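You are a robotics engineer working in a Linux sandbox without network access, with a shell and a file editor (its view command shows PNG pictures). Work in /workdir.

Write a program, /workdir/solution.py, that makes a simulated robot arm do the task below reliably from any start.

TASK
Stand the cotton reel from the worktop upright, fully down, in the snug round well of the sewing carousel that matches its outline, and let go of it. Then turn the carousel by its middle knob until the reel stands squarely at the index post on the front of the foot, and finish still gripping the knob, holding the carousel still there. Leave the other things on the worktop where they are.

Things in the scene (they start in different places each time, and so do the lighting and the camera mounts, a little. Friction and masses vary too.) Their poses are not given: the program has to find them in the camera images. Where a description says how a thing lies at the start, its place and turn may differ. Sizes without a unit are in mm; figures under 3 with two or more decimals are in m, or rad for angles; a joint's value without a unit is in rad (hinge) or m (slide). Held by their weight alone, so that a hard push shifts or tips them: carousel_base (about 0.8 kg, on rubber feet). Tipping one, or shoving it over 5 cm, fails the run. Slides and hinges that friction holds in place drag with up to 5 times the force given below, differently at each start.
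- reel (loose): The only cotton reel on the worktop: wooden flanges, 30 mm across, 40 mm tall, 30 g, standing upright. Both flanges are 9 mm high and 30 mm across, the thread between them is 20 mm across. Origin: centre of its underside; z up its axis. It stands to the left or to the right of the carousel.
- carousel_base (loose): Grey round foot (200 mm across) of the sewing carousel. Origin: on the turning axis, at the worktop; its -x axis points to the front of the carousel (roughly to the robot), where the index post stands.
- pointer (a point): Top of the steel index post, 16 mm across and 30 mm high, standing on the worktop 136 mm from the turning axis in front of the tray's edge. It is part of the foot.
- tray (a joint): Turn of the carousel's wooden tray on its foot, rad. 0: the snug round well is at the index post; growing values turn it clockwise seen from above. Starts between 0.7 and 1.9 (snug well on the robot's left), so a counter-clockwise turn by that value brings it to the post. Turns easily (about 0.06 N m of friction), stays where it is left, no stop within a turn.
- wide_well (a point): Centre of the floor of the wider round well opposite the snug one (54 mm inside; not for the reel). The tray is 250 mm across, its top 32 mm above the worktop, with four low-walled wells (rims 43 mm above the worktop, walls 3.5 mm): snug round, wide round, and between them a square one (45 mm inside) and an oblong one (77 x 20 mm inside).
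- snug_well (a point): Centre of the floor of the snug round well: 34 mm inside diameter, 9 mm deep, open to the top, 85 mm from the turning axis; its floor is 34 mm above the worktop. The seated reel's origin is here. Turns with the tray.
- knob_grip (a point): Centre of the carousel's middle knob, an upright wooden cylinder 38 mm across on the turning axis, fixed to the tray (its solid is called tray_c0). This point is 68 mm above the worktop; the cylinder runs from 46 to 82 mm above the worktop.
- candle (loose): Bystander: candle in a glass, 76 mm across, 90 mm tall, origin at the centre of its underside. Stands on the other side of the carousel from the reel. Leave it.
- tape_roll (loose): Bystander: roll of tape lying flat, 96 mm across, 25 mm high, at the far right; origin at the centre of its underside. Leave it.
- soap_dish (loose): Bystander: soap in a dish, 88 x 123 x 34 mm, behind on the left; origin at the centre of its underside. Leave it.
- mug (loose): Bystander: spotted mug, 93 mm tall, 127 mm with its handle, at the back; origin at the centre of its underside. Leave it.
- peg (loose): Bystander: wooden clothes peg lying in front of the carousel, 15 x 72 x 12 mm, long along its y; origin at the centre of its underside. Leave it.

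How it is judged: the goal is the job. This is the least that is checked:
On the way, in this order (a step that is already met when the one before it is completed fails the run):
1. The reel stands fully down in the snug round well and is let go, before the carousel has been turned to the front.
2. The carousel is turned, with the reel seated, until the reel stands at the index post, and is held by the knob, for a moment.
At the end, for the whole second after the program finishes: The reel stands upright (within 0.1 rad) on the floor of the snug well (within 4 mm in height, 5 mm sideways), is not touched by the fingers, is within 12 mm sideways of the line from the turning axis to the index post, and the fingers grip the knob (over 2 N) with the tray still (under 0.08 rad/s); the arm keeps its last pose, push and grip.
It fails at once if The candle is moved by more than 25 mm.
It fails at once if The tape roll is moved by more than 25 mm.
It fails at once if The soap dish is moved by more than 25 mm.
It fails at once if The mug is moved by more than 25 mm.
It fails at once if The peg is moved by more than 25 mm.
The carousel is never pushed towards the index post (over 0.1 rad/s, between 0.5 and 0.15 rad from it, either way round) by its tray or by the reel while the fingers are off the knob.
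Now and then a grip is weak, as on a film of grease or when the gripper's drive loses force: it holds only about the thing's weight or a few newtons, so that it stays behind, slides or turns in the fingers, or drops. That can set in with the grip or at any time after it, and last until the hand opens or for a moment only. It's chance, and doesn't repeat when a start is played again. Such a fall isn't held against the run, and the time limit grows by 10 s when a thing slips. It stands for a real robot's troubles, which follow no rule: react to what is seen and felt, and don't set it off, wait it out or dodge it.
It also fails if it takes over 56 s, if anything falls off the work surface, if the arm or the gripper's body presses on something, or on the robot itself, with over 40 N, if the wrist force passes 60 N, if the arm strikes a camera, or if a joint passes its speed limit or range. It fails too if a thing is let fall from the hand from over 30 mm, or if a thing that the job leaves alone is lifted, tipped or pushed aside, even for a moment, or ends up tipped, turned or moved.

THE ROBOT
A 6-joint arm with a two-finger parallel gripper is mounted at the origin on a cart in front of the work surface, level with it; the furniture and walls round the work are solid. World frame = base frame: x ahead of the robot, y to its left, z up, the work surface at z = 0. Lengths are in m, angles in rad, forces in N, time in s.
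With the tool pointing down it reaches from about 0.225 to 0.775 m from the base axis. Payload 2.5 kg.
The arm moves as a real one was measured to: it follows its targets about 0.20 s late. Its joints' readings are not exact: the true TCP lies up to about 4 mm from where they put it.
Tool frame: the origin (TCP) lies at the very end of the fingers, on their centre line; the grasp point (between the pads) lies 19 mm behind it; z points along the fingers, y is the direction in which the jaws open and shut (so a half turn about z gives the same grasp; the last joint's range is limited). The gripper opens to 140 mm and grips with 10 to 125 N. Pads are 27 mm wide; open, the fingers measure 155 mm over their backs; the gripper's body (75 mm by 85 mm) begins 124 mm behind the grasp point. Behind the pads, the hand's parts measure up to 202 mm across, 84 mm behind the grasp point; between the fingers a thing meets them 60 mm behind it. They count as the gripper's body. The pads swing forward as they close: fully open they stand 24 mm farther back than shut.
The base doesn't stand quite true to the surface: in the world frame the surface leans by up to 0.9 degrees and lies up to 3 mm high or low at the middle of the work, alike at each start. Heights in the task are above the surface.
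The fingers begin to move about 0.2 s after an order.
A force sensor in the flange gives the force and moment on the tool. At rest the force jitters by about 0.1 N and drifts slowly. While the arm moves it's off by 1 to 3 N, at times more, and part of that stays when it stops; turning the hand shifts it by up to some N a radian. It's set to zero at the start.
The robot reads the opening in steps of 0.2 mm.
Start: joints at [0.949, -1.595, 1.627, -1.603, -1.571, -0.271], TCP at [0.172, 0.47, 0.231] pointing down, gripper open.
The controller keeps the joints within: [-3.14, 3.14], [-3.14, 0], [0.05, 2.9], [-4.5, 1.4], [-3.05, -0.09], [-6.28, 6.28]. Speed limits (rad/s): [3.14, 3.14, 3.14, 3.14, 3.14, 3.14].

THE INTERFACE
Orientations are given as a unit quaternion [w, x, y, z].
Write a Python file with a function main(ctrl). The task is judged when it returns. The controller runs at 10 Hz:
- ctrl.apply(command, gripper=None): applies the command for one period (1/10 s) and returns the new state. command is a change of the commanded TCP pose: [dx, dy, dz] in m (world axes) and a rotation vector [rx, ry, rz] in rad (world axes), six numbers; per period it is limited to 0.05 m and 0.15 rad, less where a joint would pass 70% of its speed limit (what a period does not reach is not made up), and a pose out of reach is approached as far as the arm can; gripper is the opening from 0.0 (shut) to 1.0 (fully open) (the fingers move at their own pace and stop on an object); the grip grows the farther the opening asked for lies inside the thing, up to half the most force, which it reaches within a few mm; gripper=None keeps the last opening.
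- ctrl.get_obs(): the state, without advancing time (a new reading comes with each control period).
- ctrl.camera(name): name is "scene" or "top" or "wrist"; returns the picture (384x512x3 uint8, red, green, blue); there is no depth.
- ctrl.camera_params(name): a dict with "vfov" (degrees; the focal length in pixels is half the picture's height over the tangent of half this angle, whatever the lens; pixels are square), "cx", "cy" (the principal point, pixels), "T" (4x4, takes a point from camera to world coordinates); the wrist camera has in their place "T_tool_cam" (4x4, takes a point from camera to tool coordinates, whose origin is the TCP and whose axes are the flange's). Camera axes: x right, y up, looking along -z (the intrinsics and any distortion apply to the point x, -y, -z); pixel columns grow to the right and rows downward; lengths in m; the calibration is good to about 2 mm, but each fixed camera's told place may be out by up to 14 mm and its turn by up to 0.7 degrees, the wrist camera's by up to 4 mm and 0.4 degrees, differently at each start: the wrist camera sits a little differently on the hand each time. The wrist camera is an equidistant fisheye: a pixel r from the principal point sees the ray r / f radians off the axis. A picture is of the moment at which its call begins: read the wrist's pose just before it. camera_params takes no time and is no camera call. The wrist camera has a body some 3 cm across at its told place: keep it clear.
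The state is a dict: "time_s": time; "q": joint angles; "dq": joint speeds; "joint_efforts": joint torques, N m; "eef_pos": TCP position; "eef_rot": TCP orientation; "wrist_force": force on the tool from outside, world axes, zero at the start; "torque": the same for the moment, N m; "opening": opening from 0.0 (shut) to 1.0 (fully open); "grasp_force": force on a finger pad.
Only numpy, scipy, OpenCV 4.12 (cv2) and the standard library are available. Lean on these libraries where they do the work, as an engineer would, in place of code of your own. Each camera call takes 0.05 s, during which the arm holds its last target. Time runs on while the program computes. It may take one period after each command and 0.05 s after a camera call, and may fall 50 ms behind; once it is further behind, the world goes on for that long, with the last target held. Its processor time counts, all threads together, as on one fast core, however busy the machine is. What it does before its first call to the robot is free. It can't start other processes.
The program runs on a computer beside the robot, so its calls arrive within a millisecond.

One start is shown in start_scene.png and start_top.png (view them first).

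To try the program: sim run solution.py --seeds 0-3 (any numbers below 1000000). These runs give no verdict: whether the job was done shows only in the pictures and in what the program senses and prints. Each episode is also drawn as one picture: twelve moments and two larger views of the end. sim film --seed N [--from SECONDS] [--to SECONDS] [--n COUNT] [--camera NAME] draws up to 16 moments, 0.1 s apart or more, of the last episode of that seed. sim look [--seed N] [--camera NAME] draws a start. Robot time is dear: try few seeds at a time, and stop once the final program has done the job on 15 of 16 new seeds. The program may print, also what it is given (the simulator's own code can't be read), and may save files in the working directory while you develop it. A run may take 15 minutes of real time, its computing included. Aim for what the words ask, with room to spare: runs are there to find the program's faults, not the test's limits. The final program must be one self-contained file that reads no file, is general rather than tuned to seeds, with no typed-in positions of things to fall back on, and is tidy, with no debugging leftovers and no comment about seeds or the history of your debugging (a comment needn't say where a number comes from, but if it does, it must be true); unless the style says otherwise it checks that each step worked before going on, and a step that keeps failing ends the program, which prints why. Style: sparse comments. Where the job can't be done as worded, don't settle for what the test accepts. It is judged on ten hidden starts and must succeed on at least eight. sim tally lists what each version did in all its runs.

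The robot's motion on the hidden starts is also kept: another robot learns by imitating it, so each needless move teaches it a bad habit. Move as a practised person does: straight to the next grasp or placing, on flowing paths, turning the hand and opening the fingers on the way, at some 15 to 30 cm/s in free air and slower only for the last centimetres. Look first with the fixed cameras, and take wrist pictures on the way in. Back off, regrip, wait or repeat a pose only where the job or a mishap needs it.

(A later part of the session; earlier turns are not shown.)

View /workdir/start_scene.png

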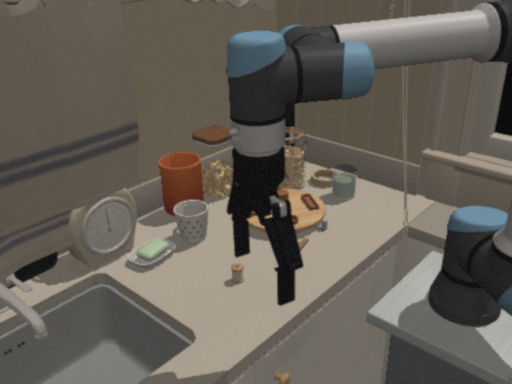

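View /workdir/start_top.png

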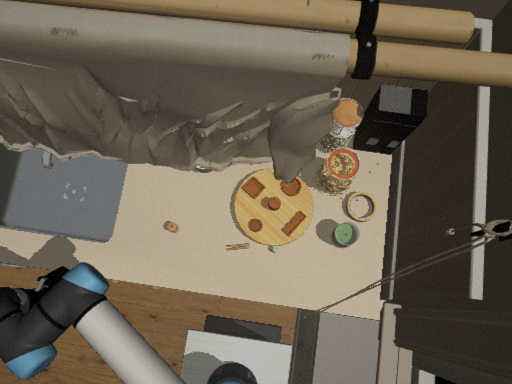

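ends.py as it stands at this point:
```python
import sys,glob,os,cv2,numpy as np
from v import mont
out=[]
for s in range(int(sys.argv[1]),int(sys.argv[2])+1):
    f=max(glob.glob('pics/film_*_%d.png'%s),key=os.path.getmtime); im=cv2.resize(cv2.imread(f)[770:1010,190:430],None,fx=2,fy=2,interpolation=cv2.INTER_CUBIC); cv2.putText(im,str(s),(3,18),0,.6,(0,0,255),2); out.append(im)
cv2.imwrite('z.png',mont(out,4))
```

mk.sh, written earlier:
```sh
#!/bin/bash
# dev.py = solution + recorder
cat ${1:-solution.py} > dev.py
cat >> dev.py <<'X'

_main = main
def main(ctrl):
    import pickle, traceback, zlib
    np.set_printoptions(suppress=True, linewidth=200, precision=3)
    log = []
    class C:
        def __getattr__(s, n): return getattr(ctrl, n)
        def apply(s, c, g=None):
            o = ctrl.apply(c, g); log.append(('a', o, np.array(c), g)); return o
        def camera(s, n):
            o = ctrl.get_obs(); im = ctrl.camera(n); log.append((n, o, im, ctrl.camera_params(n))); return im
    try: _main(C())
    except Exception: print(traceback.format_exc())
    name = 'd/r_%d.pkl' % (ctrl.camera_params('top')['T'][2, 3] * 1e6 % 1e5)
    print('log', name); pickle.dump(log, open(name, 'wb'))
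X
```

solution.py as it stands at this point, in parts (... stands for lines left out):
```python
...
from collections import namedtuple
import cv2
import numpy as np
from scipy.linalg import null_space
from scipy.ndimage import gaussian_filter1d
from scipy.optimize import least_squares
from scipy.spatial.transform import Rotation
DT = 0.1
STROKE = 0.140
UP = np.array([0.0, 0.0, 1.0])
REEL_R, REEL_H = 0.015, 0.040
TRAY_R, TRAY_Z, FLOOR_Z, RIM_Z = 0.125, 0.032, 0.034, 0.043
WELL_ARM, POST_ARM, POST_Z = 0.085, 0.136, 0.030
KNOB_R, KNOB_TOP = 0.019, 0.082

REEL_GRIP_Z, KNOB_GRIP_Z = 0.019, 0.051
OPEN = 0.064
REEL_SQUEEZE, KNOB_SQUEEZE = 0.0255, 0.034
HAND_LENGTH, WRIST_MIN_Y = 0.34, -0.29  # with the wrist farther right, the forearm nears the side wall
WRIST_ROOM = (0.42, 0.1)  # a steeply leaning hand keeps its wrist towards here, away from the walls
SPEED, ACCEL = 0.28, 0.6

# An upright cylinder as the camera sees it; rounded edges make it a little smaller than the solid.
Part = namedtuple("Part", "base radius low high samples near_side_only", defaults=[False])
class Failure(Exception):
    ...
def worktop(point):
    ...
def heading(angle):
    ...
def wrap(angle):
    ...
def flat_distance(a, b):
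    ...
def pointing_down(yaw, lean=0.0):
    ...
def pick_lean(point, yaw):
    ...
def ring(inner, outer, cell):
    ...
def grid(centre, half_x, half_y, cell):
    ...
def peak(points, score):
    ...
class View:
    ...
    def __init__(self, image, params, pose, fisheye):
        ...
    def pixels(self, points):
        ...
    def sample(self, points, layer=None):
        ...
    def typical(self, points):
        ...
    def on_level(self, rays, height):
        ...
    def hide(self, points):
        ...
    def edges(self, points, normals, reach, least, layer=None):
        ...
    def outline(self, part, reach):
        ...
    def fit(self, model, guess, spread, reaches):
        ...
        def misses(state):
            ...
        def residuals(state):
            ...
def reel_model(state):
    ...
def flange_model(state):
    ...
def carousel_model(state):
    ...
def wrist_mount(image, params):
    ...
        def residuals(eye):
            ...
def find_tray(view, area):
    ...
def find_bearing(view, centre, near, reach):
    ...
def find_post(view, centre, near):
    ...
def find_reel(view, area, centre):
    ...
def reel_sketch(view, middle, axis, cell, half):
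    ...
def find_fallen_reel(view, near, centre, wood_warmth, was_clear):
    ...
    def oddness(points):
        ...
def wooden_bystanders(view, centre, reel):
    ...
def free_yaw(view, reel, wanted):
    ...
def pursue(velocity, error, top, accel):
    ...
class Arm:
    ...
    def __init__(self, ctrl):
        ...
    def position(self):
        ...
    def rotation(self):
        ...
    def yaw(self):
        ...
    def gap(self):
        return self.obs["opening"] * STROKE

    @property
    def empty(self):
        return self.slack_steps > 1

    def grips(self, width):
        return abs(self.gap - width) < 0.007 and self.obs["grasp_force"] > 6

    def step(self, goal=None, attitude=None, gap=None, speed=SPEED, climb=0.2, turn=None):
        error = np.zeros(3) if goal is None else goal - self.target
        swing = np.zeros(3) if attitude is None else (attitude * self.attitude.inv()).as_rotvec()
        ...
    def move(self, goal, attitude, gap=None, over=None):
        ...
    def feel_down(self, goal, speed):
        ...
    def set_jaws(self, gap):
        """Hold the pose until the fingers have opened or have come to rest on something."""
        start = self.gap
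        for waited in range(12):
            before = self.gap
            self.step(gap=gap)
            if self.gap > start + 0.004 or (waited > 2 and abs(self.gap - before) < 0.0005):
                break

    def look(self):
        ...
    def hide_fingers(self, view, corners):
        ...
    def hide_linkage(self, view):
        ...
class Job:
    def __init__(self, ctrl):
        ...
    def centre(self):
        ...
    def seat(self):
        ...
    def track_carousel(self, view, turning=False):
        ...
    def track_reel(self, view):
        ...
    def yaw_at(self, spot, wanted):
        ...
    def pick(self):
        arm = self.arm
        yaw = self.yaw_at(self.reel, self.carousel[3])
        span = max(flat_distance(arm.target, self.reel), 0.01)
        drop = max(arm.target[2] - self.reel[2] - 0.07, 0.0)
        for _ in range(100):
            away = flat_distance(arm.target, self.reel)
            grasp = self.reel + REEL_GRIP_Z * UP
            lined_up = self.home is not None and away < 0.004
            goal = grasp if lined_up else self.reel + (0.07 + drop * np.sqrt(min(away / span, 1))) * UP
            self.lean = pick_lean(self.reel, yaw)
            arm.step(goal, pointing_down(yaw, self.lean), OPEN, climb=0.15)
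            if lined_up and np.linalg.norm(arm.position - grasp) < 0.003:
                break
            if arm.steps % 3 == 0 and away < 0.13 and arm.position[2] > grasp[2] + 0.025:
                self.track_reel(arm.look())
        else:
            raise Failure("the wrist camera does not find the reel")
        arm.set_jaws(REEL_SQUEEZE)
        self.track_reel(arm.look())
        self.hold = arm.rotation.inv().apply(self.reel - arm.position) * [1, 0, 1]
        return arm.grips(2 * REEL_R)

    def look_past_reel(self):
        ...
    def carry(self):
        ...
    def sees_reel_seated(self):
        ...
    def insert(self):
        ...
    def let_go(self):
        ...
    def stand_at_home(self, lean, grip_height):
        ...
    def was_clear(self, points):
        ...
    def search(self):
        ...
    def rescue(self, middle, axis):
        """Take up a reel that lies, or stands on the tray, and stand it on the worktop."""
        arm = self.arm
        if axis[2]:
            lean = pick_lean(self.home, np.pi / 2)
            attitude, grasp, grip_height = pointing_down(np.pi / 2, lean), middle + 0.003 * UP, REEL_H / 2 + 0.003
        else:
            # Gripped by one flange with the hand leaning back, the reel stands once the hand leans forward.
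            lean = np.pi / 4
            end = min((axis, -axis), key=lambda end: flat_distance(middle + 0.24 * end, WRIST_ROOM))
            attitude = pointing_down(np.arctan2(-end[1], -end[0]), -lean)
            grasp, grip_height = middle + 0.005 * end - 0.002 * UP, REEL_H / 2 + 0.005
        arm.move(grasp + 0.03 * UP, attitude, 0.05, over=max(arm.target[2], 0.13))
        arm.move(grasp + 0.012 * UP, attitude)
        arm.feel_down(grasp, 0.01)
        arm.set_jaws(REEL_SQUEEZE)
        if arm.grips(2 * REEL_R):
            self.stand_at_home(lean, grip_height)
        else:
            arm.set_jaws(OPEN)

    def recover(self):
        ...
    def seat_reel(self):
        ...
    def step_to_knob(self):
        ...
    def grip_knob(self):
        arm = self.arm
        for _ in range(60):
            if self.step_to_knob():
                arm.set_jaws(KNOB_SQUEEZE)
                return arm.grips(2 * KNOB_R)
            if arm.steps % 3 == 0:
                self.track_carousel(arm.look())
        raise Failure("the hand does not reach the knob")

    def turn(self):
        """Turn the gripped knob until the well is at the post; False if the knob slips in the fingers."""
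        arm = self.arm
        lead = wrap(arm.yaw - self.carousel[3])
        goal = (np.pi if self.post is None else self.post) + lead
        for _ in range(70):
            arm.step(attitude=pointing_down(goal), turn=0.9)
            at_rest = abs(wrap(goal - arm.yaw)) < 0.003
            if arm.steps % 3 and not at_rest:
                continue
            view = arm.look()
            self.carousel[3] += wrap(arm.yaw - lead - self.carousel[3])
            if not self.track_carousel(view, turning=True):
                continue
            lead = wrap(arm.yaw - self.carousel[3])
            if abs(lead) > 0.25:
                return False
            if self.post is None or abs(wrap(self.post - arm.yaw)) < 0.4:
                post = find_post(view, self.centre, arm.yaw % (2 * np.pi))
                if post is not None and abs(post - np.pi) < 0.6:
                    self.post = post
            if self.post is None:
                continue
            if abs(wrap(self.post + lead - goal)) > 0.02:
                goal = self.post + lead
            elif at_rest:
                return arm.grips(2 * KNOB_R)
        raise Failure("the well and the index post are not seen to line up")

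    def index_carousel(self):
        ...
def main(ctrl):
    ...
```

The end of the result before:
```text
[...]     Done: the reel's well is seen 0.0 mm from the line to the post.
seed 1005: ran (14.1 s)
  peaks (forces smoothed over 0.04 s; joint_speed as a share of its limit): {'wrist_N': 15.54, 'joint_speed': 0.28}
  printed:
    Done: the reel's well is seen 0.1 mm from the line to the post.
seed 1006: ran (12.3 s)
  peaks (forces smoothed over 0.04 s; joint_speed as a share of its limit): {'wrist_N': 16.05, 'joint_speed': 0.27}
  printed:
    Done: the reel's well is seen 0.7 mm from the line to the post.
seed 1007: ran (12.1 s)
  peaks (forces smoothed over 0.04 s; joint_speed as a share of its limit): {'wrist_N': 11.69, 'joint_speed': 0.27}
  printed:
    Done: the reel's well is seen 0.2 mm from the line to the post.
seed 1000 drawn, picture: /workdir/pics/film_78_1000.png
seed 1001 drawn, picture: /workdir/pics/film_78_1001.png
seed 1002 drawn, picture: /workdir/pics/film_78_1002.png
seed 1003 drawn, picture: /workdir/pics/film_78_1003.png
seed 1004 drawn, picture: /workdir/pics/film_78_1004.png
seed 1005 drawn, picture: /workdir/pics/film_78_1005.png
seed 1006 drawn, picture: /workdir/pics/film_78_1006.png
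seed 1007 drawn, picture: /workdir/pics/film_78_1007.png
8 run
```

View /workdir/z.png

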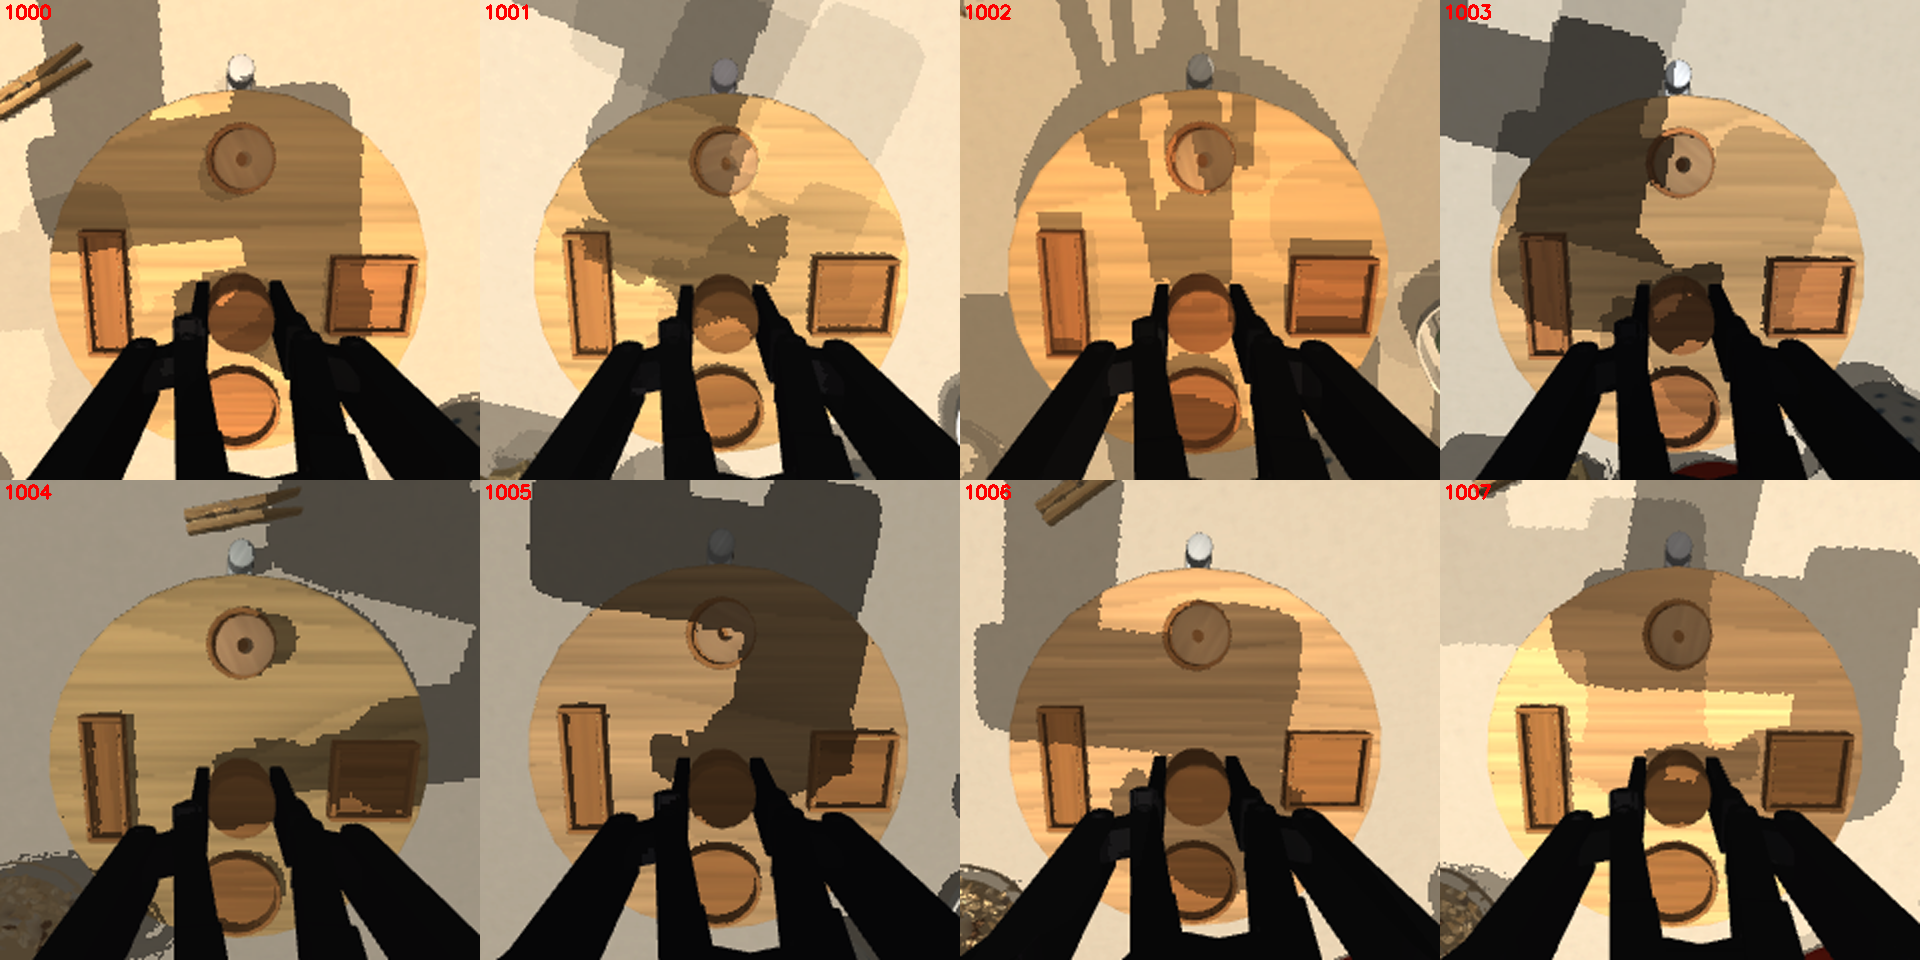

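```bash
cd /workdir; sim film --seed 1004 --from 3 --to 10.5 --n 16 --camera wrist >/dev/null; cp pics/$(ls -t pics | head -1) f.png
```

View /workdir/f.png

View /workdir/pics/film_78_1004.png

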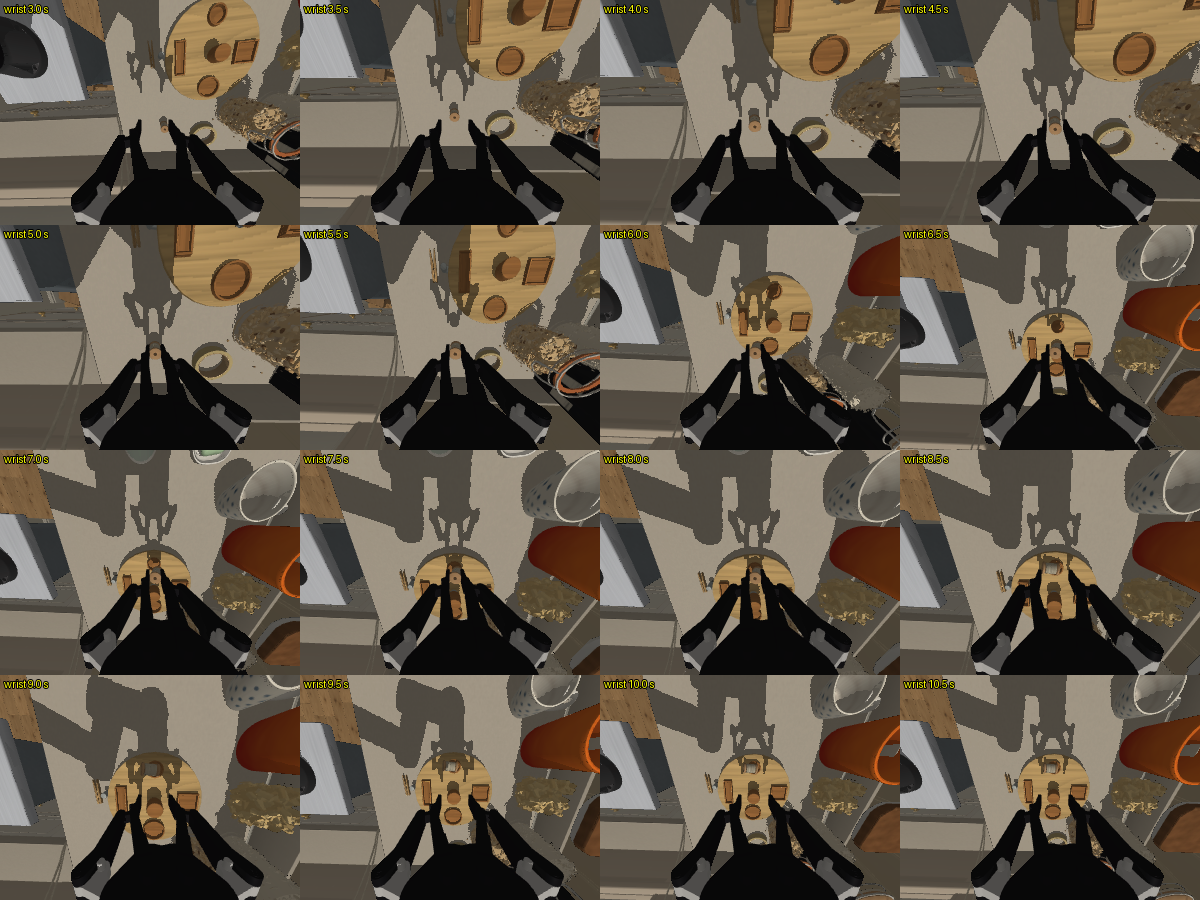

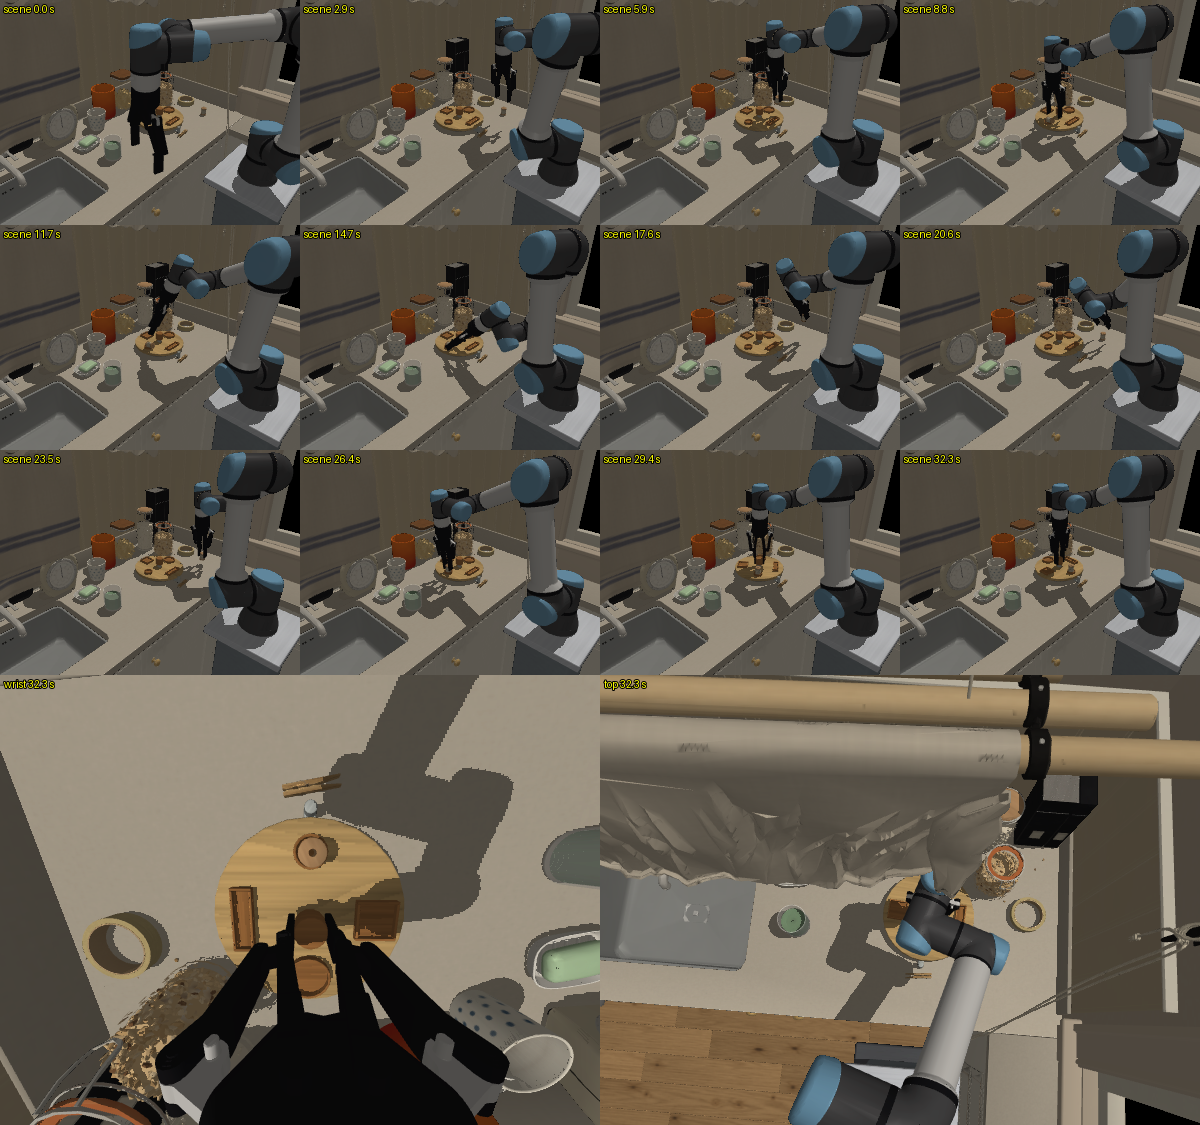

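```bash
cd /workdir; sim film --seed 1004 --from 7.4 --to 8.5 --n 12 --camera wrist >/dev/null; cp pics/$(ls -t pics | head -1) f.png; ./mk.sh dbg.py; sim run dev.py --seeds 1004 | head -50
```

View /workdir/f.png

```text
seed 1004: ran (13.91 s, 0.06 s of it while the program computed)
  peaks (forces smoothed over 0.04 s; joint_speed as a share of its limit): {'wrist_N': 17.51, 'joint_speed': 0.3}
  printed:
    reel 2.86 [ 379. -148.  147.] [ 435.1 -268.1    4.2] 0.58
    reel 3.21 [ 411. -224.  125.] [ 434.3 -268.4    4.3] 1.0
    reel 3.56 [ 432. -263.   94.] [ 433.7 -268.3    4.2] 1.0
    reel 3.91 [ 434. -268.   50.] [ 433.4 -268.3    4.2] 1.0
    grip 4.7583 0.026268000000000003 19.39868971297983
    reel 4.76 [ 433. -268.   23.] [ 433.5 -268.4    4.2] 0.48
      slide -0.5 0.92
    car 6.01 [ 501. -106.  124.] [ 559.1  -43.7    3.9 1625.4] 0.86 1.0 0.56
      slide -0.5 0.92
    car 6.26 [523. -50. 124.] [ 559.3  -43.6    3.8 1623.7] 0.81 0.94 0.21
      slide -0.6 0.92
    car 6.51 [540.  -1. 124.] [ 559.5  -43.7    3.7 1623.8] 0.7 0.89 0.27
      slide -0.6 0.92
    car 6.76 [551.  30. 115.] [ 559.6  -43.9    3.5 1621.5] 0.57 0.77 0.27
      slide -0.8 0.92
    car 7.01 [555.  40. 100.] [ 559.6  -43.7    3.5 1623.2] 0.52 0.56 0.27
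    low 8.0583 0.4 19.2
    car 8.56 [555.  38.  57.] [ 559.3  -43.6    3.2 1622.5] 0.38 0.66 0.08
      seated [ 0.1 -0.1 -0. ] 1.0
    car 8.81 [556.  16.  56.] [ 559.3  -43.8    3.3 1622.9] 0.55 0.66 0.17
    car 9.16 [559. -29.  56.] [ 559.2  -44.     3.6 1624.6] 0.66 0.67 0.52
    knob 9.9083 0.03582 47.41391882300377 [-8.3  2.2  9.8]
    car 10.11 [559. -44.  56.] [ 559.6  -44.2    3.8 1630.2] 0.75 0.66 0.4
    car 10.46 [559. -44.  56.] [ 559.6  -44.1    3.9 1764.5] 0.75 0.67 0.4
    car 10.81 [559. -44.  56.] [ 559.6  -44.1    3.8 2020. ] 0.72 0.73 0.42
    car 11.16 [559. -44.  56.] [ 559.5  -44.1    4.  2287.4] 0.75 0.77 0.46
    car 11.51 [558. -44.  56.] [ 559.3  -44.1    4.  2557.8] 0.73 0.75 0.4
    car 11.86 [559. -44.  56.] [ 559.5  -44.2    4.  2824.4] 0.71 0.75 0.4
      post 3.0455926535897935 3.0653129321917714 2.829 0.005 46.9
    car 12.21 [559. -45.  56.] [ 559.7  -44.3    4.  3014.3] 0.75 0.75 0.38
      post 3.0653129321917714 3.06376400982614 3.02 0.005 46.8
    car 12.56 [559. -45.  56.] [ 559.8  -44.3    4.1 3061.6] 0.73 0.75 0.4
      post 3.06376400982614 3.0638597554531337 3.068 0.006 46.8
    Done: the reel's well is seen 0.2 mm from the line to the post.
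    log d/r_80946.pkl
seed 1004 drawn, picture: /workdir/pics/film_79_1004.png
1 run
```

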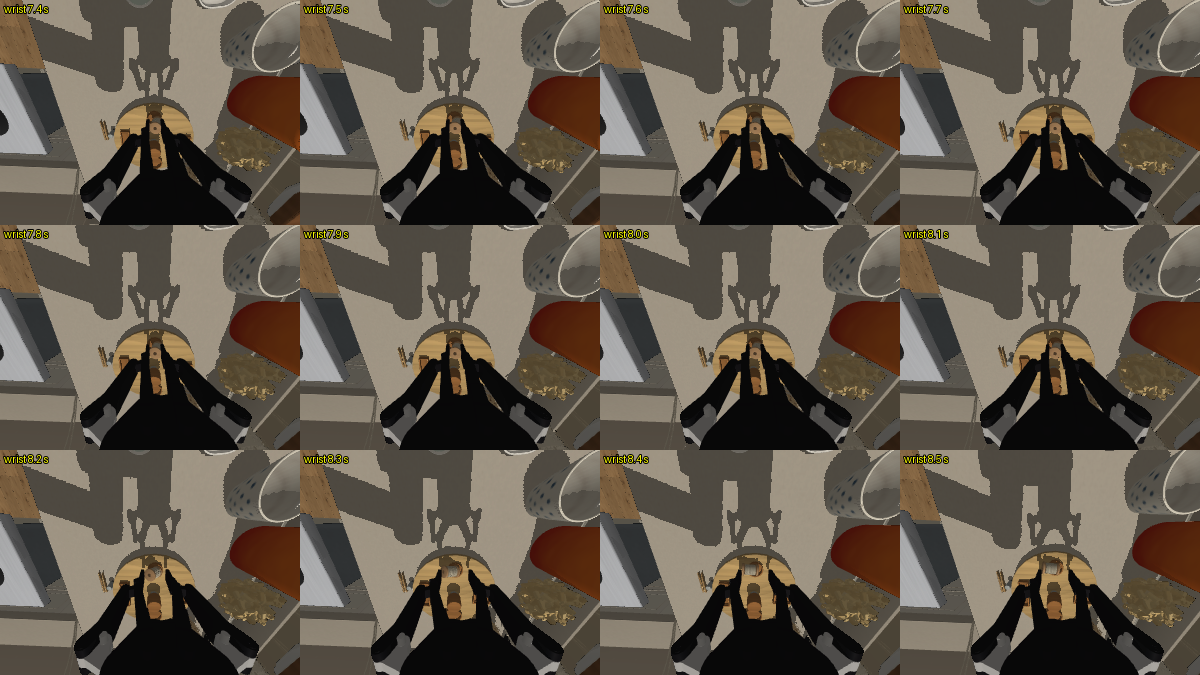

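```bash
cd /workdir; python3 - <<'E'
s=open('dbg.py').read()
def rep(a,b):
    global s
    assert s.count(a)==1,(a,s.count(a)); s=s.replace(a,b)
rep("0.0255, 0.034","0.027, 0.034")
rep('self.obs["grasp_force"] > 6','self.obs["grasp_force"] > least'); rep("def grips(self, width)","def grips(self, width, least)")
s=s.replace("grips(2 * REEL_R)","grips(2 * REEL_R, 3)").replace("grips(2 * KNOB_R)","grips(2 * KNOB_R, 10)")
rep('''        """Hold the pose until the fingers have opened or have come to rest on something."""''','''        """Hold the pose until the fingers have eased open or have come to rest on something."""''')
rep("            self.step(gap=gap)\n","            self.step(gap=min(gap, start + 0.002 * (waited + 1)) if waited < 2 else gap)\n")
rep("            if self.gap > start + 0.004 or (waited > 2 and abs(self.gap - before) < 0.0005):","            if waited > 2 and (self.gap > start + 0.003 or abs(self.gap - before) < 0.0005):")
rep('''        arm.feel_down(grasp, 0.01)
        arm.set_jaws(REEL_SQUEEZE)''','''        arm.feel_down(grasp, 0.01)
        arm.set_jaws(REEL_SQUEEZE - 0.001)''')
s=s.replace("['grasp_force']<8","['grasp_force']<4")
open('dbg.py','w').write(s)
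E
grep -v '#DBG' dbg.py > solution.py; ./mk.sh dbg.py; sim run dev.py --seeds 27-28 | grep -vE '^ *(car|post|reel|slide)'
python3 - <<'E'
import pickle,glob,os,numpy as np
f=max(glob.glob('/workdir/d/r_*'),key=os.path.getmtime); L=[e for e in pickle.load(open(f,'rb')) if e[0]=='a']
for a,b in zip(L,L[1:]):
    o=b[1]; print('%.1f v%2.0f w%.1f g%.0f'%(o['time_s'],np.linalg.norm(o['eef_pos']-a[1]['eef_pos'])/(o['time_s']-a[1]['time_s'])*100,np.linalg.norm(b[2][3:])*10,o['opening']*140),end=' | ')
E
```

```text
seed 27: ran (14.72 s, 0.07 s of it while the program computed)
  peaks (forces smoothed over 0.04 s; joint_speed as a share of its limit): {'wrist_N': 12.76, 'joint_speed': 0.28}
  printed:
    grip 4.6167 0.027462 9.772192635718966
    low 8.2667 0.9 9.7
      seated [0.1 0.3 0. ] 1.0
    knob 10.2167 0.03582 47.213585525751114 [-5.8  1.2  8. ]
    Done: the reel's well is seen 0.9 mm from the line to the post.
    log d/r_3420.pkl
seed 28: ran (10.92 s, 0.07 s of it while the program computed)
  peaks (forces smoothed over 0.04 s; joint_speed as a share of its limit): {'wrist_N': 20.59, 'joint_speed': 0.32}
  printed:
    grip 3.375 0.027462 11.451586906587181
    low 5.875 0.8 11.4
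      seated [-0.3  0.1 -0. ] 1.0
    knob 7.825 0.03582 47.287647128105164 [-7.6 -0.9  9.6]
    Done: the reel's well is seen 0.1 mm from the line to the post.
    log d/r_70342.pkl
seed 27 drawn, picture: /workdir/pics/film_81_27.png
seed 28 drawn, picture: /workdir/pics/film_81_28.png
2 run
0.4 v 3 w0.1 g140 | 0.5 v 8 w0.1 g118 | 0.6 v13 w0.1 g93 | 0.7 v19 w0.1 g68 | 0.8 v24 w0.1 g64 | 0.9 v27 w0.1 g64 | 1.0 v28 w0.1 g64 | 1.1 v28 w0.1 g64 | 1.2 v28 w0.1 g64 | 1.3 v28 w0.1 g64 | 1.4 v28 w0.1 g64 | 1.5 v28 w0.1 g64 | 1.6 v28 w0.1 g64 | 1.7 v28 w0.1 g64 | 1.8 v28 w0.1 g64 | 1.9 v28 w0.1 g64 | 2.0 v28 w0.1 g64 | 2.1 v28 w0.1 g64 | 2.2 v28 w0.1 g64 | 2.3 v28 w0.1 g64 | 2.4 v28 w0.1 g64 | 2.5 v28 w0.1 g64 | 2.6 v29 w0.1 g64 | 2.7 v29 w0.1 g64 | 2.8 v29 w0.1 g64 | 2.9 v29 w0.1 g64 | 3.0 v25 w0.1 g64 | 3.1 v20 w0.1 g64 | 3.2 v19 w0.0 g64 | 3.4 v14 w0.0 g64 | 3.5 v11 w0.0 g64 | 3.6 v13 w0.0 g64 | 3.7 v13 w0.0 g64 | 3.8 v12 w0.0 g64 | 3.9 v11 w0.0 g64 | 4.0 v 7 w0.0 g64 | 4.1 v 3 w0.0 g64 | 4.2 v 1 w0.0 g64 | 4.3 v 0 w0.0 g64 | 4.4 v 0 w0.0 g42 | 4.5 v 0 w0.0 g27 | 4.6 v 0 w0.0 g27 | 4.8 v 0 w0.0 g27 | 4.9 v 3 w0.0 g27 | 5.0 v 8 w0.2 g27 | 5.1 v13 w0.2 g27 | 5.2 v18 w0.2 g27 | 5.3 v23 w0.2 g27 | 5.4 v25 w0.2 g27 | 5.5 v27 w0.2 g27 | 5.6 v27 w0.2 g27 | 5.7 v28 w0.2 g27 | 5.8 v28 w0.2 g27 | 5.9 v28 w0.2 g27 | 6.0 v28 w0.2 g27 | 6.1 v28 w0.2 g27 | 6.2 v28 w0.2 g27 | 6.3 v25 w0.2 g27 | 6.4 v23 w0.2 g27 | 6.6 v23 w0.2 g27 | 6.7 v21 w0.2 g27 | 6.8 v19 w0.2 g27 | 6.9 v14 w0.1 g27 | 7.1 v11 w0.0 g27 | 7.2 v 7 w0.0 g27 | 7.3 v 7 w0.0 g27 | 7.4 v 6 w0.0 g27 | 7.6 v 6 w0.0 g27 | 7.7 v 6 w0.0 g27 | 7.8 v 4 w0.0 g27 | 7.9 v 3 w0.0 g27 | 8.0 v 3 w0.0 g27 | 8.1 v 3 w0.0 g27 | 8.2 v 2 w0.0 g27 | 8.3 v 1 w0.0 g27 | 8.4 v 1 w0.0 g27 | 8.5 v 0 w0.0 g27 | 8.6 v 0 w0.0 g29 | 8.7 v 0 w0.0 g31 | 8.8 v 0 w0.2 g54 | 8.9 v 3 w0.4 g64 | 9.0 v 7 w0.3 g64 | 9.1 v11 w0.3 g64 | 9.3 v14 w0.2 g64 | 9.4 v13 w0.1 g64 | 9.5 v12 w0.0 g64 | 9.6 v 7 w0.0 g64 | 9.7 v 2 w0.0 g64 | 9.8 v 1 w0.0 g64 | 9.9 v 0 w0.0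 g64 | 10.0 v 0 w0.0 g42 | 10.1 v 0 w0.0 g36 | 10.2 v 0 w0.0 g36 | 10.3 v 0 w0.2 g36 | 10.4 v 0 w0.4 g36 | 10.6 v 0 w0.6 g36 | 10.7 v 0 w0.8 g36 | 10.8 v 0 w0.9 g36 | 10.9 v 0 w0.9 g36 | 11.0 v 0 w0.9 g36 | 11.1 v 0 w0.9 g36 | 11.3 v 0 w0.9 g36 | 11.4 v 0 w0.9 g36 | 11.5 v 0 w0.9 g36 | 11.6 v 0 w0.9 g36 | 11.7 v 0 w0.9 g36 | 11.8 v 0 w0.9 g36 | 12.0 v 0 w0.9 g36 | 12.1 v 0 w0.9 g36 | 12.2 v 0 w0.9 g36 | 12.3 v 0 w0.9 g36 | 12.4 v 0 w0.9 g36 | 12.5 v 0 w0.9 g36 | 12.7 v 0 w0.8 g36 | 12.8 v 0 w0.6 g36 | 12.9 v 0 w0.4 g36 | 13.0 v 0 w0.1 g36 | 13.1 v 0 w0.0 g36 | 13.2 v 0 w0.0 g36 | 13.4 v 0 w0.0 g36 |
```

```bash
cd /workdir; sim run solution.py --seeds 2000-2007 | grep -v drawn | grep -v printed: ; python3 ends.py 2000 2007
```

View /workdir/z.png

```text
seed 2000: ran (12.0 s)
  peaks (forces smoothed over 0.04 s; joint_speed as a share of its limit): {'wrist_N': 12.83, 'joint_speed': 0.29}
    Done: the reel's well is seen 1.7 mm from the line to the post.
seed 2001: ran (12.1 s)
  peaks (forces smoothed over 0.04 s; joint_speed as a share of its limit): {'wrist_N': 7.62, 'joint_speed': 0.44}
    Done: the reel's well is seen 0.2 mm from the line to the post.
seed 2002: ran (14.9 s)
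  peaks (forces smoothed over 0.04 s; joint_speed as a share of its limit): {'wrist_N': 14.47, 'joint_speed': 0.29}
    Done: the reel's well is seen 0.5 mm from the line to the post.
seed 2003: ran (12.65 s)
  peaks (forces smoothed over 0.04 s; joint_speed as a share of its limit): {'wrist_N': 10.62, 'joint_speed': 0.27}
    Done: the reel's well is seen 1.0 mm from the line to the post.
seed 2004: ran (14.55 s)
  peaks (forces smoothed over 0.04 s; joint_speed as a share of its limit): {'wrist_N': 15.54, 'joint_speed': 0.33}
    Done: the reel's well is seen 0.5 mm from the line to the post.
seed 2005: ran (12.85 s)
  peaks (forces smoothed over 0.04 s; joint_speed as a share of its limit): {'wrist_N': 8.92, 'joint_speed': 0.26}
    Done: the reel's well is seen 0.8 mm from the line to the post.
seed 2006: ran (14.35 s)
  peaks (forces smoothed over 0.04 s; joint_speed as a share of its limit): {'wrist_N': 14.41, 'joint_speed': 0.27}
    Done: the reel's well is seen 1.5 mm from the line to the post.
seed 2007: ran (13.25 s)
  peaks (forces smoothed over 0.04 s; joint_speed as a share of its limit): {'wrist_N': 11.37, 'joint_speed': 0.28}
    Done: the reel's well is seen 0.1 mm from the line to the post.
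8 run
```

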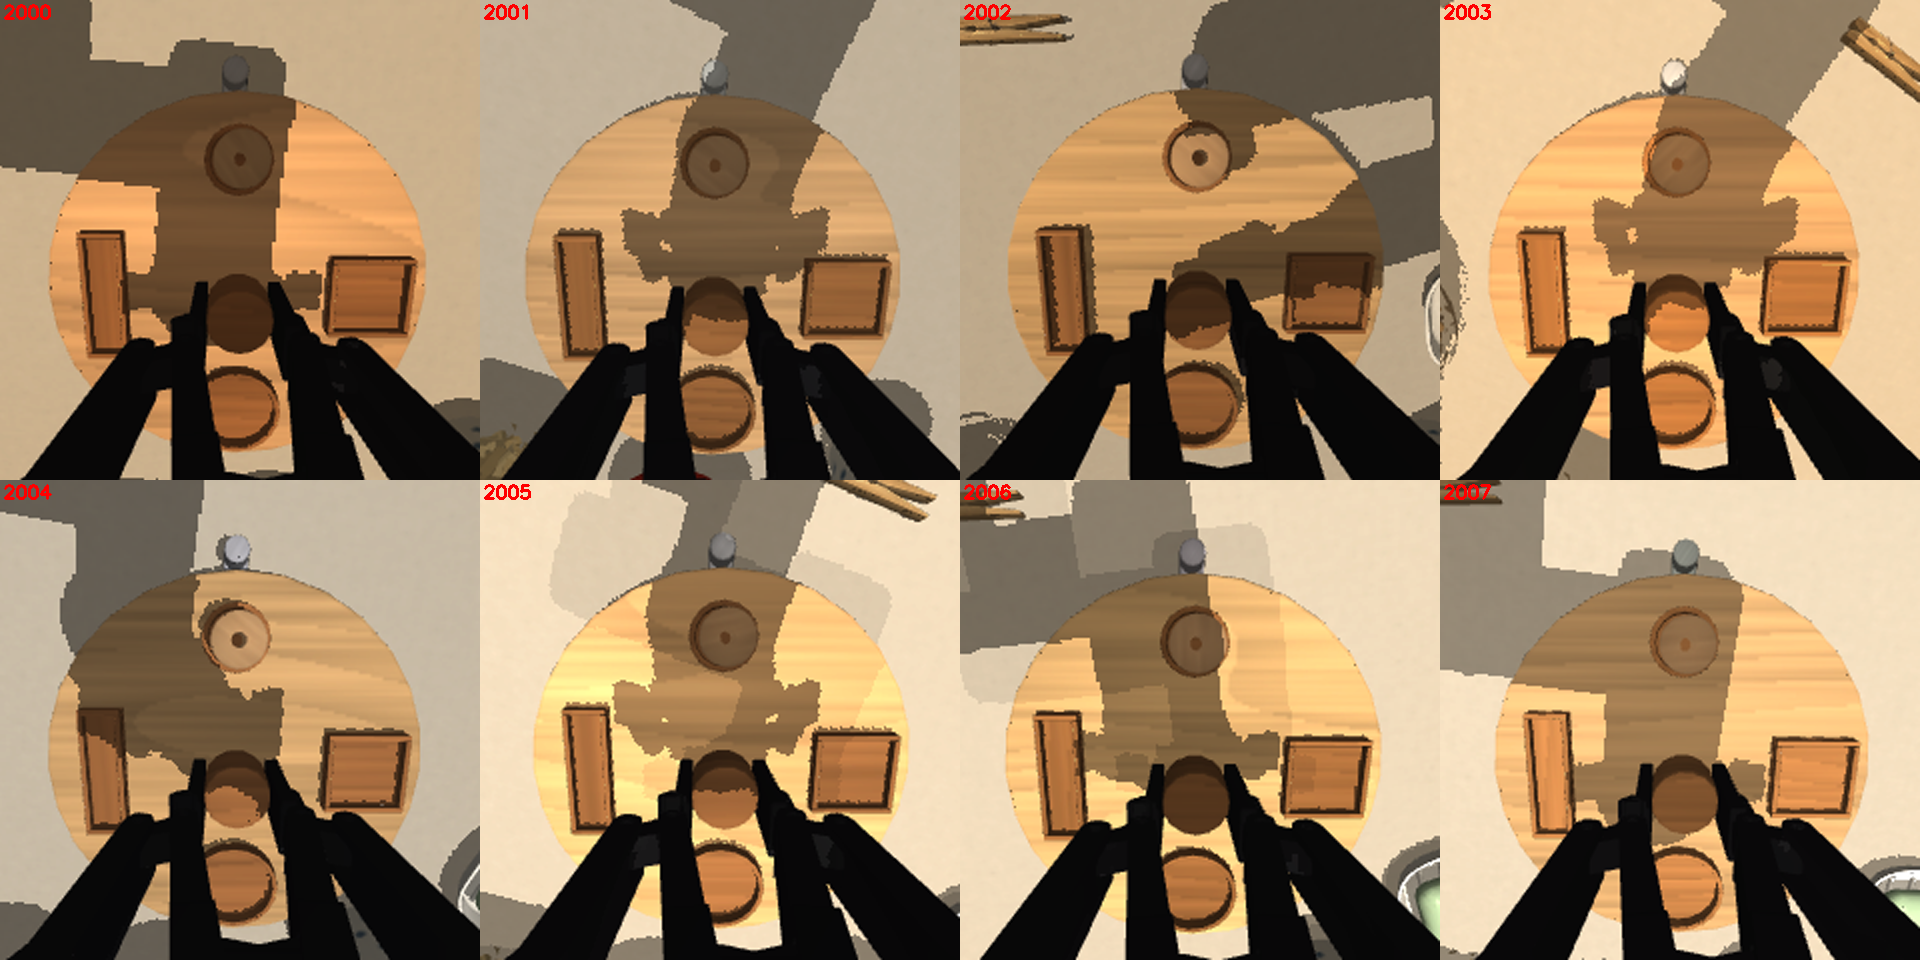

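```bash
cd /workdir; sim run solution.py --seeds 2008-2015 | grep -v drawn | grep -v printed: ; python3 ends.py 2008 2015; sim tally | tail -12; grep -nE 'DBG|seed|pickle|open\(' solution.py; sed -n 1,45p solution.py
```

View /workdir/z.png

```text
seed 2008: ran (13.45 s)
  peaks (forces smoothed over 0.04 s; joint_speed as a share of its limit): {'wrist_N': 13.36, 'joint_speed': 0.27}
    Done: the reel's well is seen 0.7 mm from the line to the post.
seed 2009: ran (13.35 s)
  peaks (forces smoothed over 0.04 s; joint_speed as a share of its limit): {'wrist_N': 10.71, 'joint_speed': 0.29}
    Done: the reel's well is seen 1.7 mm from the line to the post.
seed 2010: ran (11.9 s)
  peaks (forces smoothed over 0.04 s; joint_speed as a share of its limit): {'wrist_N': 12.93, 'joint_speed': 0.27}
    Done: the reel's well is seen 0.9 mm from the line to the post.
seed 2011: ran (12.3 s)
  peaks (forces smoothed over 0.04 s; joint_speed as a share of its limit): {'wrist_N': 14.29, 'joint_speed': 0.27}
    Done: the reel's well is seen 1.2 mm from the line to the post.
seed 2012: ran (12.6 s)
  peaks (forces smoothed over 0.04 s; joint_speed as a share of its limit): {'wrist_N': 13.64, 'joint_speed': 0.27}
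    Done: the reel's well is seen 1.2 mm from the line to the post.
seed 2013: ran (12.6 s)
  peaks (forces smoothed over 0.04 s; joint_speed as a share of its limit): {'wrist_N': 18.57, 'joint_speed': 0.27}
    Done: the reel's well is seen 0.8 mm from the line to the post.
seed 2014: ran (12.2 s)
  peaks (forces smoothed over 0.04 s; joint_speed as a share of its limit): {'wrist_N': 17.23, 'joint_speed': 0.27}
    Done: the reel's well is seen 0.8 mm from the line to the post.
seed 2015: ran (13.45 s)
  peaks (forces smoothed over 0.04 s; joint_speed as a share of its limit): {'wrist_N': 7.92, 'joint_speed': 0.29}
    Done: the reel's well is seen 0.3 mm from the line to the post.
8 run
version 9, dev.py: 1 runs, on seeds 14; peak wrist force 12 N, highest fall 0 mm, largest shift of a thing to be left alone 0 mm
version 10, dev.py: 2 runs, on seeds 15-16; peak wrist force 3 N, highest fall 72 mm, largest shift of a thing to be left alone 0 mm
version 11, dev.py: 2 runs, on seeds 15-16; peak wrist force 16 N, highest fall 63 mm, largest shift of a thing to be left alone 0 mm
version 12, dev.py: 4 runs, on seeds 17-20; peak wrist force 18 N, highest fall 35 mm, largest shift of a thing to be left alone 4 mm
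version 13, dev.py: 2 runs, on seeds 21-22; peak wrist force 14 N, highest fall 0 mm, largest shift of a thing to be left alone 0 mm
version 14, dev.py: 1 runs, on seeds 23; peak wrist force 20 N, highest fall 0 mm, largest shift of a thing to be left alone 0 mm
version 15, dev.py: 1 runs, on seeds 21; peak wrist force 10 N, highest fall 0 mm, largest shift of a thing to be left alone 0 mm
version 16, dev.py: 2 runs, on seeds 22; peak wrist force 21 N, highest fall 0 mm, largest shift of a thing to be left alone 0 mm
version 17, solution.py: 8 runs, on seeds 1000-1007; peak wrist force 18 N, highest fall 0 mm, largest shift of a thing to be left alone 0 mm
version 18, dev.py: 1 runs, on seeds 1004; peak wrist force 18 N, highest fall 0 mm, largest shift of a thing to be left alone 0 mm
version 19, dev.py: 2 runs, on seeds 27-28; peak wrist force 21 N, highest fall 0 mm, largest shift of a thing to be left alone 0 mm
version 20, solution.py as it stands: 16 runs, on seeds 2000-2015; peak wrist force 19 N, highest fall 0 mm, largest shift of a thing to be left alone 0 mm
"""Stand the cotton reel in the carousel's snug well, then turn it to the index post by the knob."""
from collections import namedtuple

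import cv2
import numpy as np
from scipy.linalg import null_space
from scipy.ndimage import gaussian_filter1d
from scipy.optimize import least_squares
from scipy.spatial.transform import Rotation

DT = 0.1
STROKE = 0.140
UP = np.array([0.0, 0.0, 1.0])

REEL_R, REEL_H = 0.015, 0.040
TRAY_R, TRAY_Z, FLOOR_Z, RIM_Z = 0.125, 0.032, 0.034, 0.043
WELL_ARM, POST_ARM, POST_Z = 0.085, 0.136, 0.030
KNOB_R, KNOB_TOP = 0.019, 0.082

REEL_GRIP_Z, KNOB_GRIP_Z = 0.019, 0.051
OPEN = 0.064
REEL_SQUEEZE, KNOB_SQUEEZE = 0.027, 0.034
HAND_LENGTH, WRIST_MIN_Y = 0.34, -0.29  # with the wrist farther right, the forearm nears the side wall
WRIST_ROOM = (0.42, 0.1)  # a steeply leaning hand keeps its wrist towards here, away from the walls
SPEED, ACCEL = 0.28, 0.6

# An upright cylinder as the camera sees it; rounded edges make it a little smaller than the solid.
Part = namedtuple("Part", "base radius low high samples near_side_only", defaults=[False])


class Failure(Exception):
    pass


def worktop(point):
    """The worktop under a point; its slight lean was measured by touching it with the fingertips."""
    return np.array([point[0], point[1], 0.0004 + 0.0075 * point[0] - 0.0022 * point[1]])


def heading(angle):
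    angle = np.asarray(angle, float)
    return np.stack([np.cos(angle), np.sin(angle), np.zeros_like(angle)], -1)


def wrap(angle):
```

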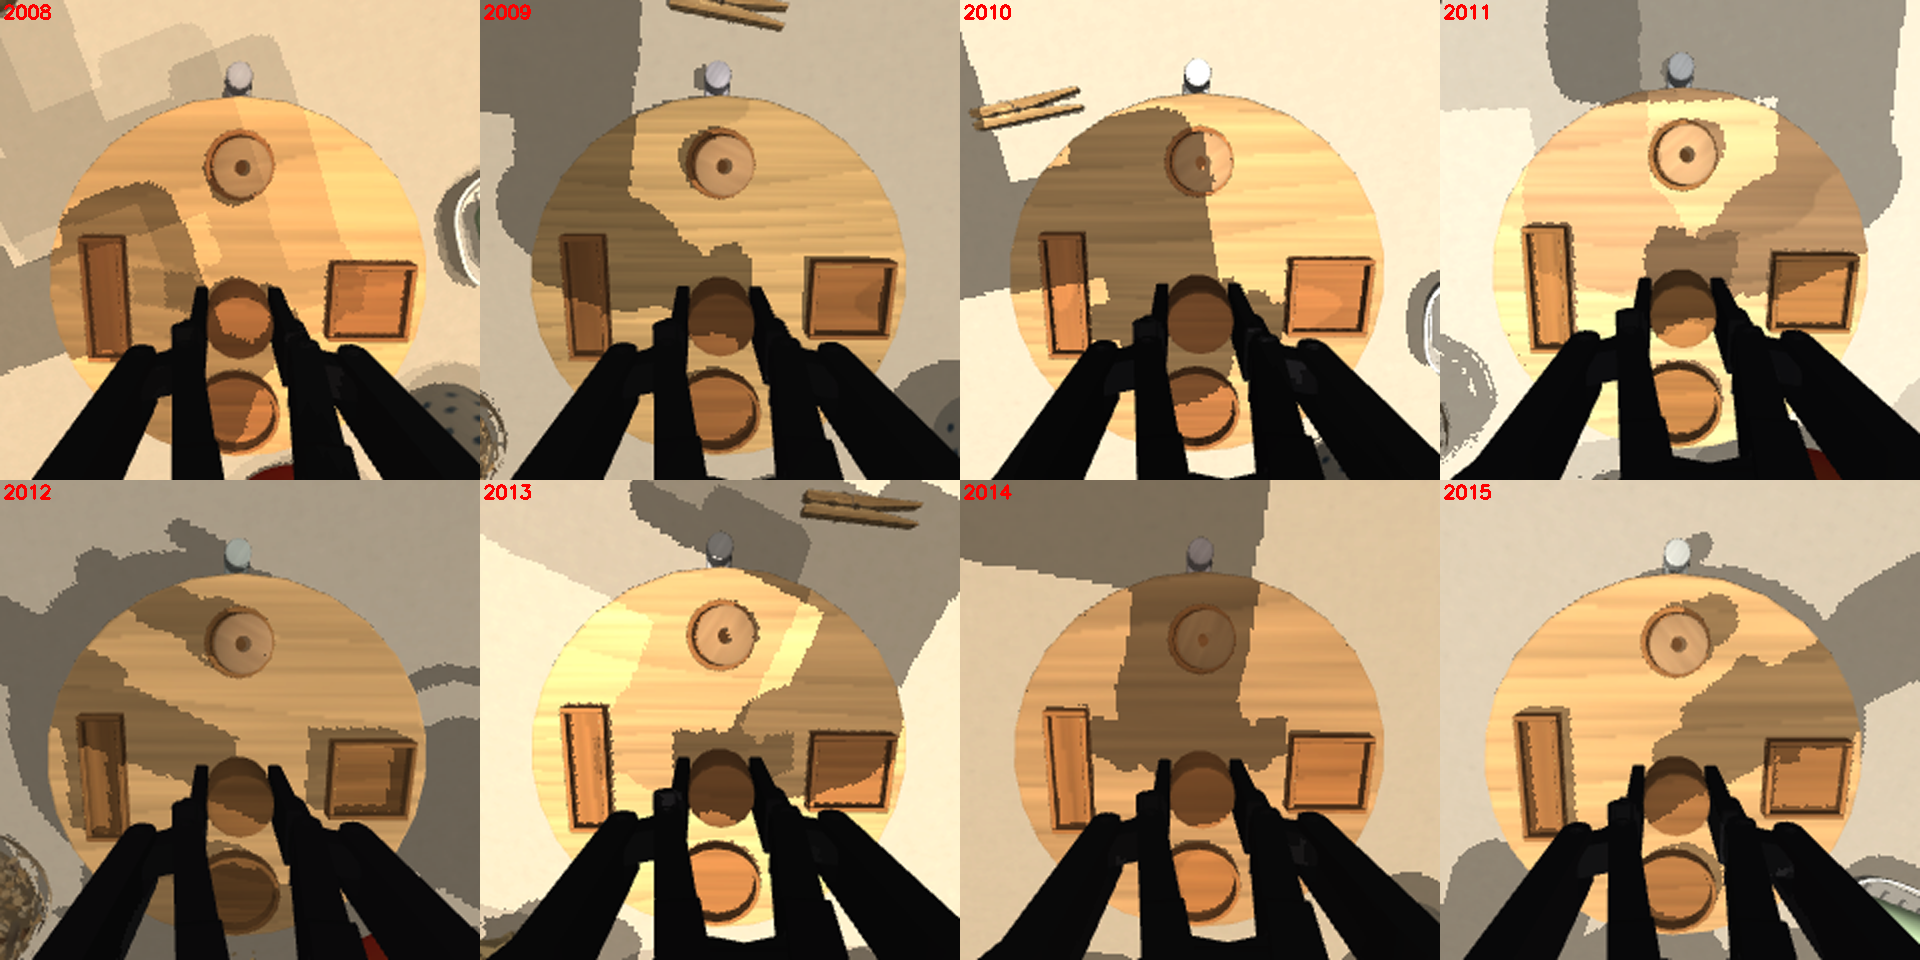

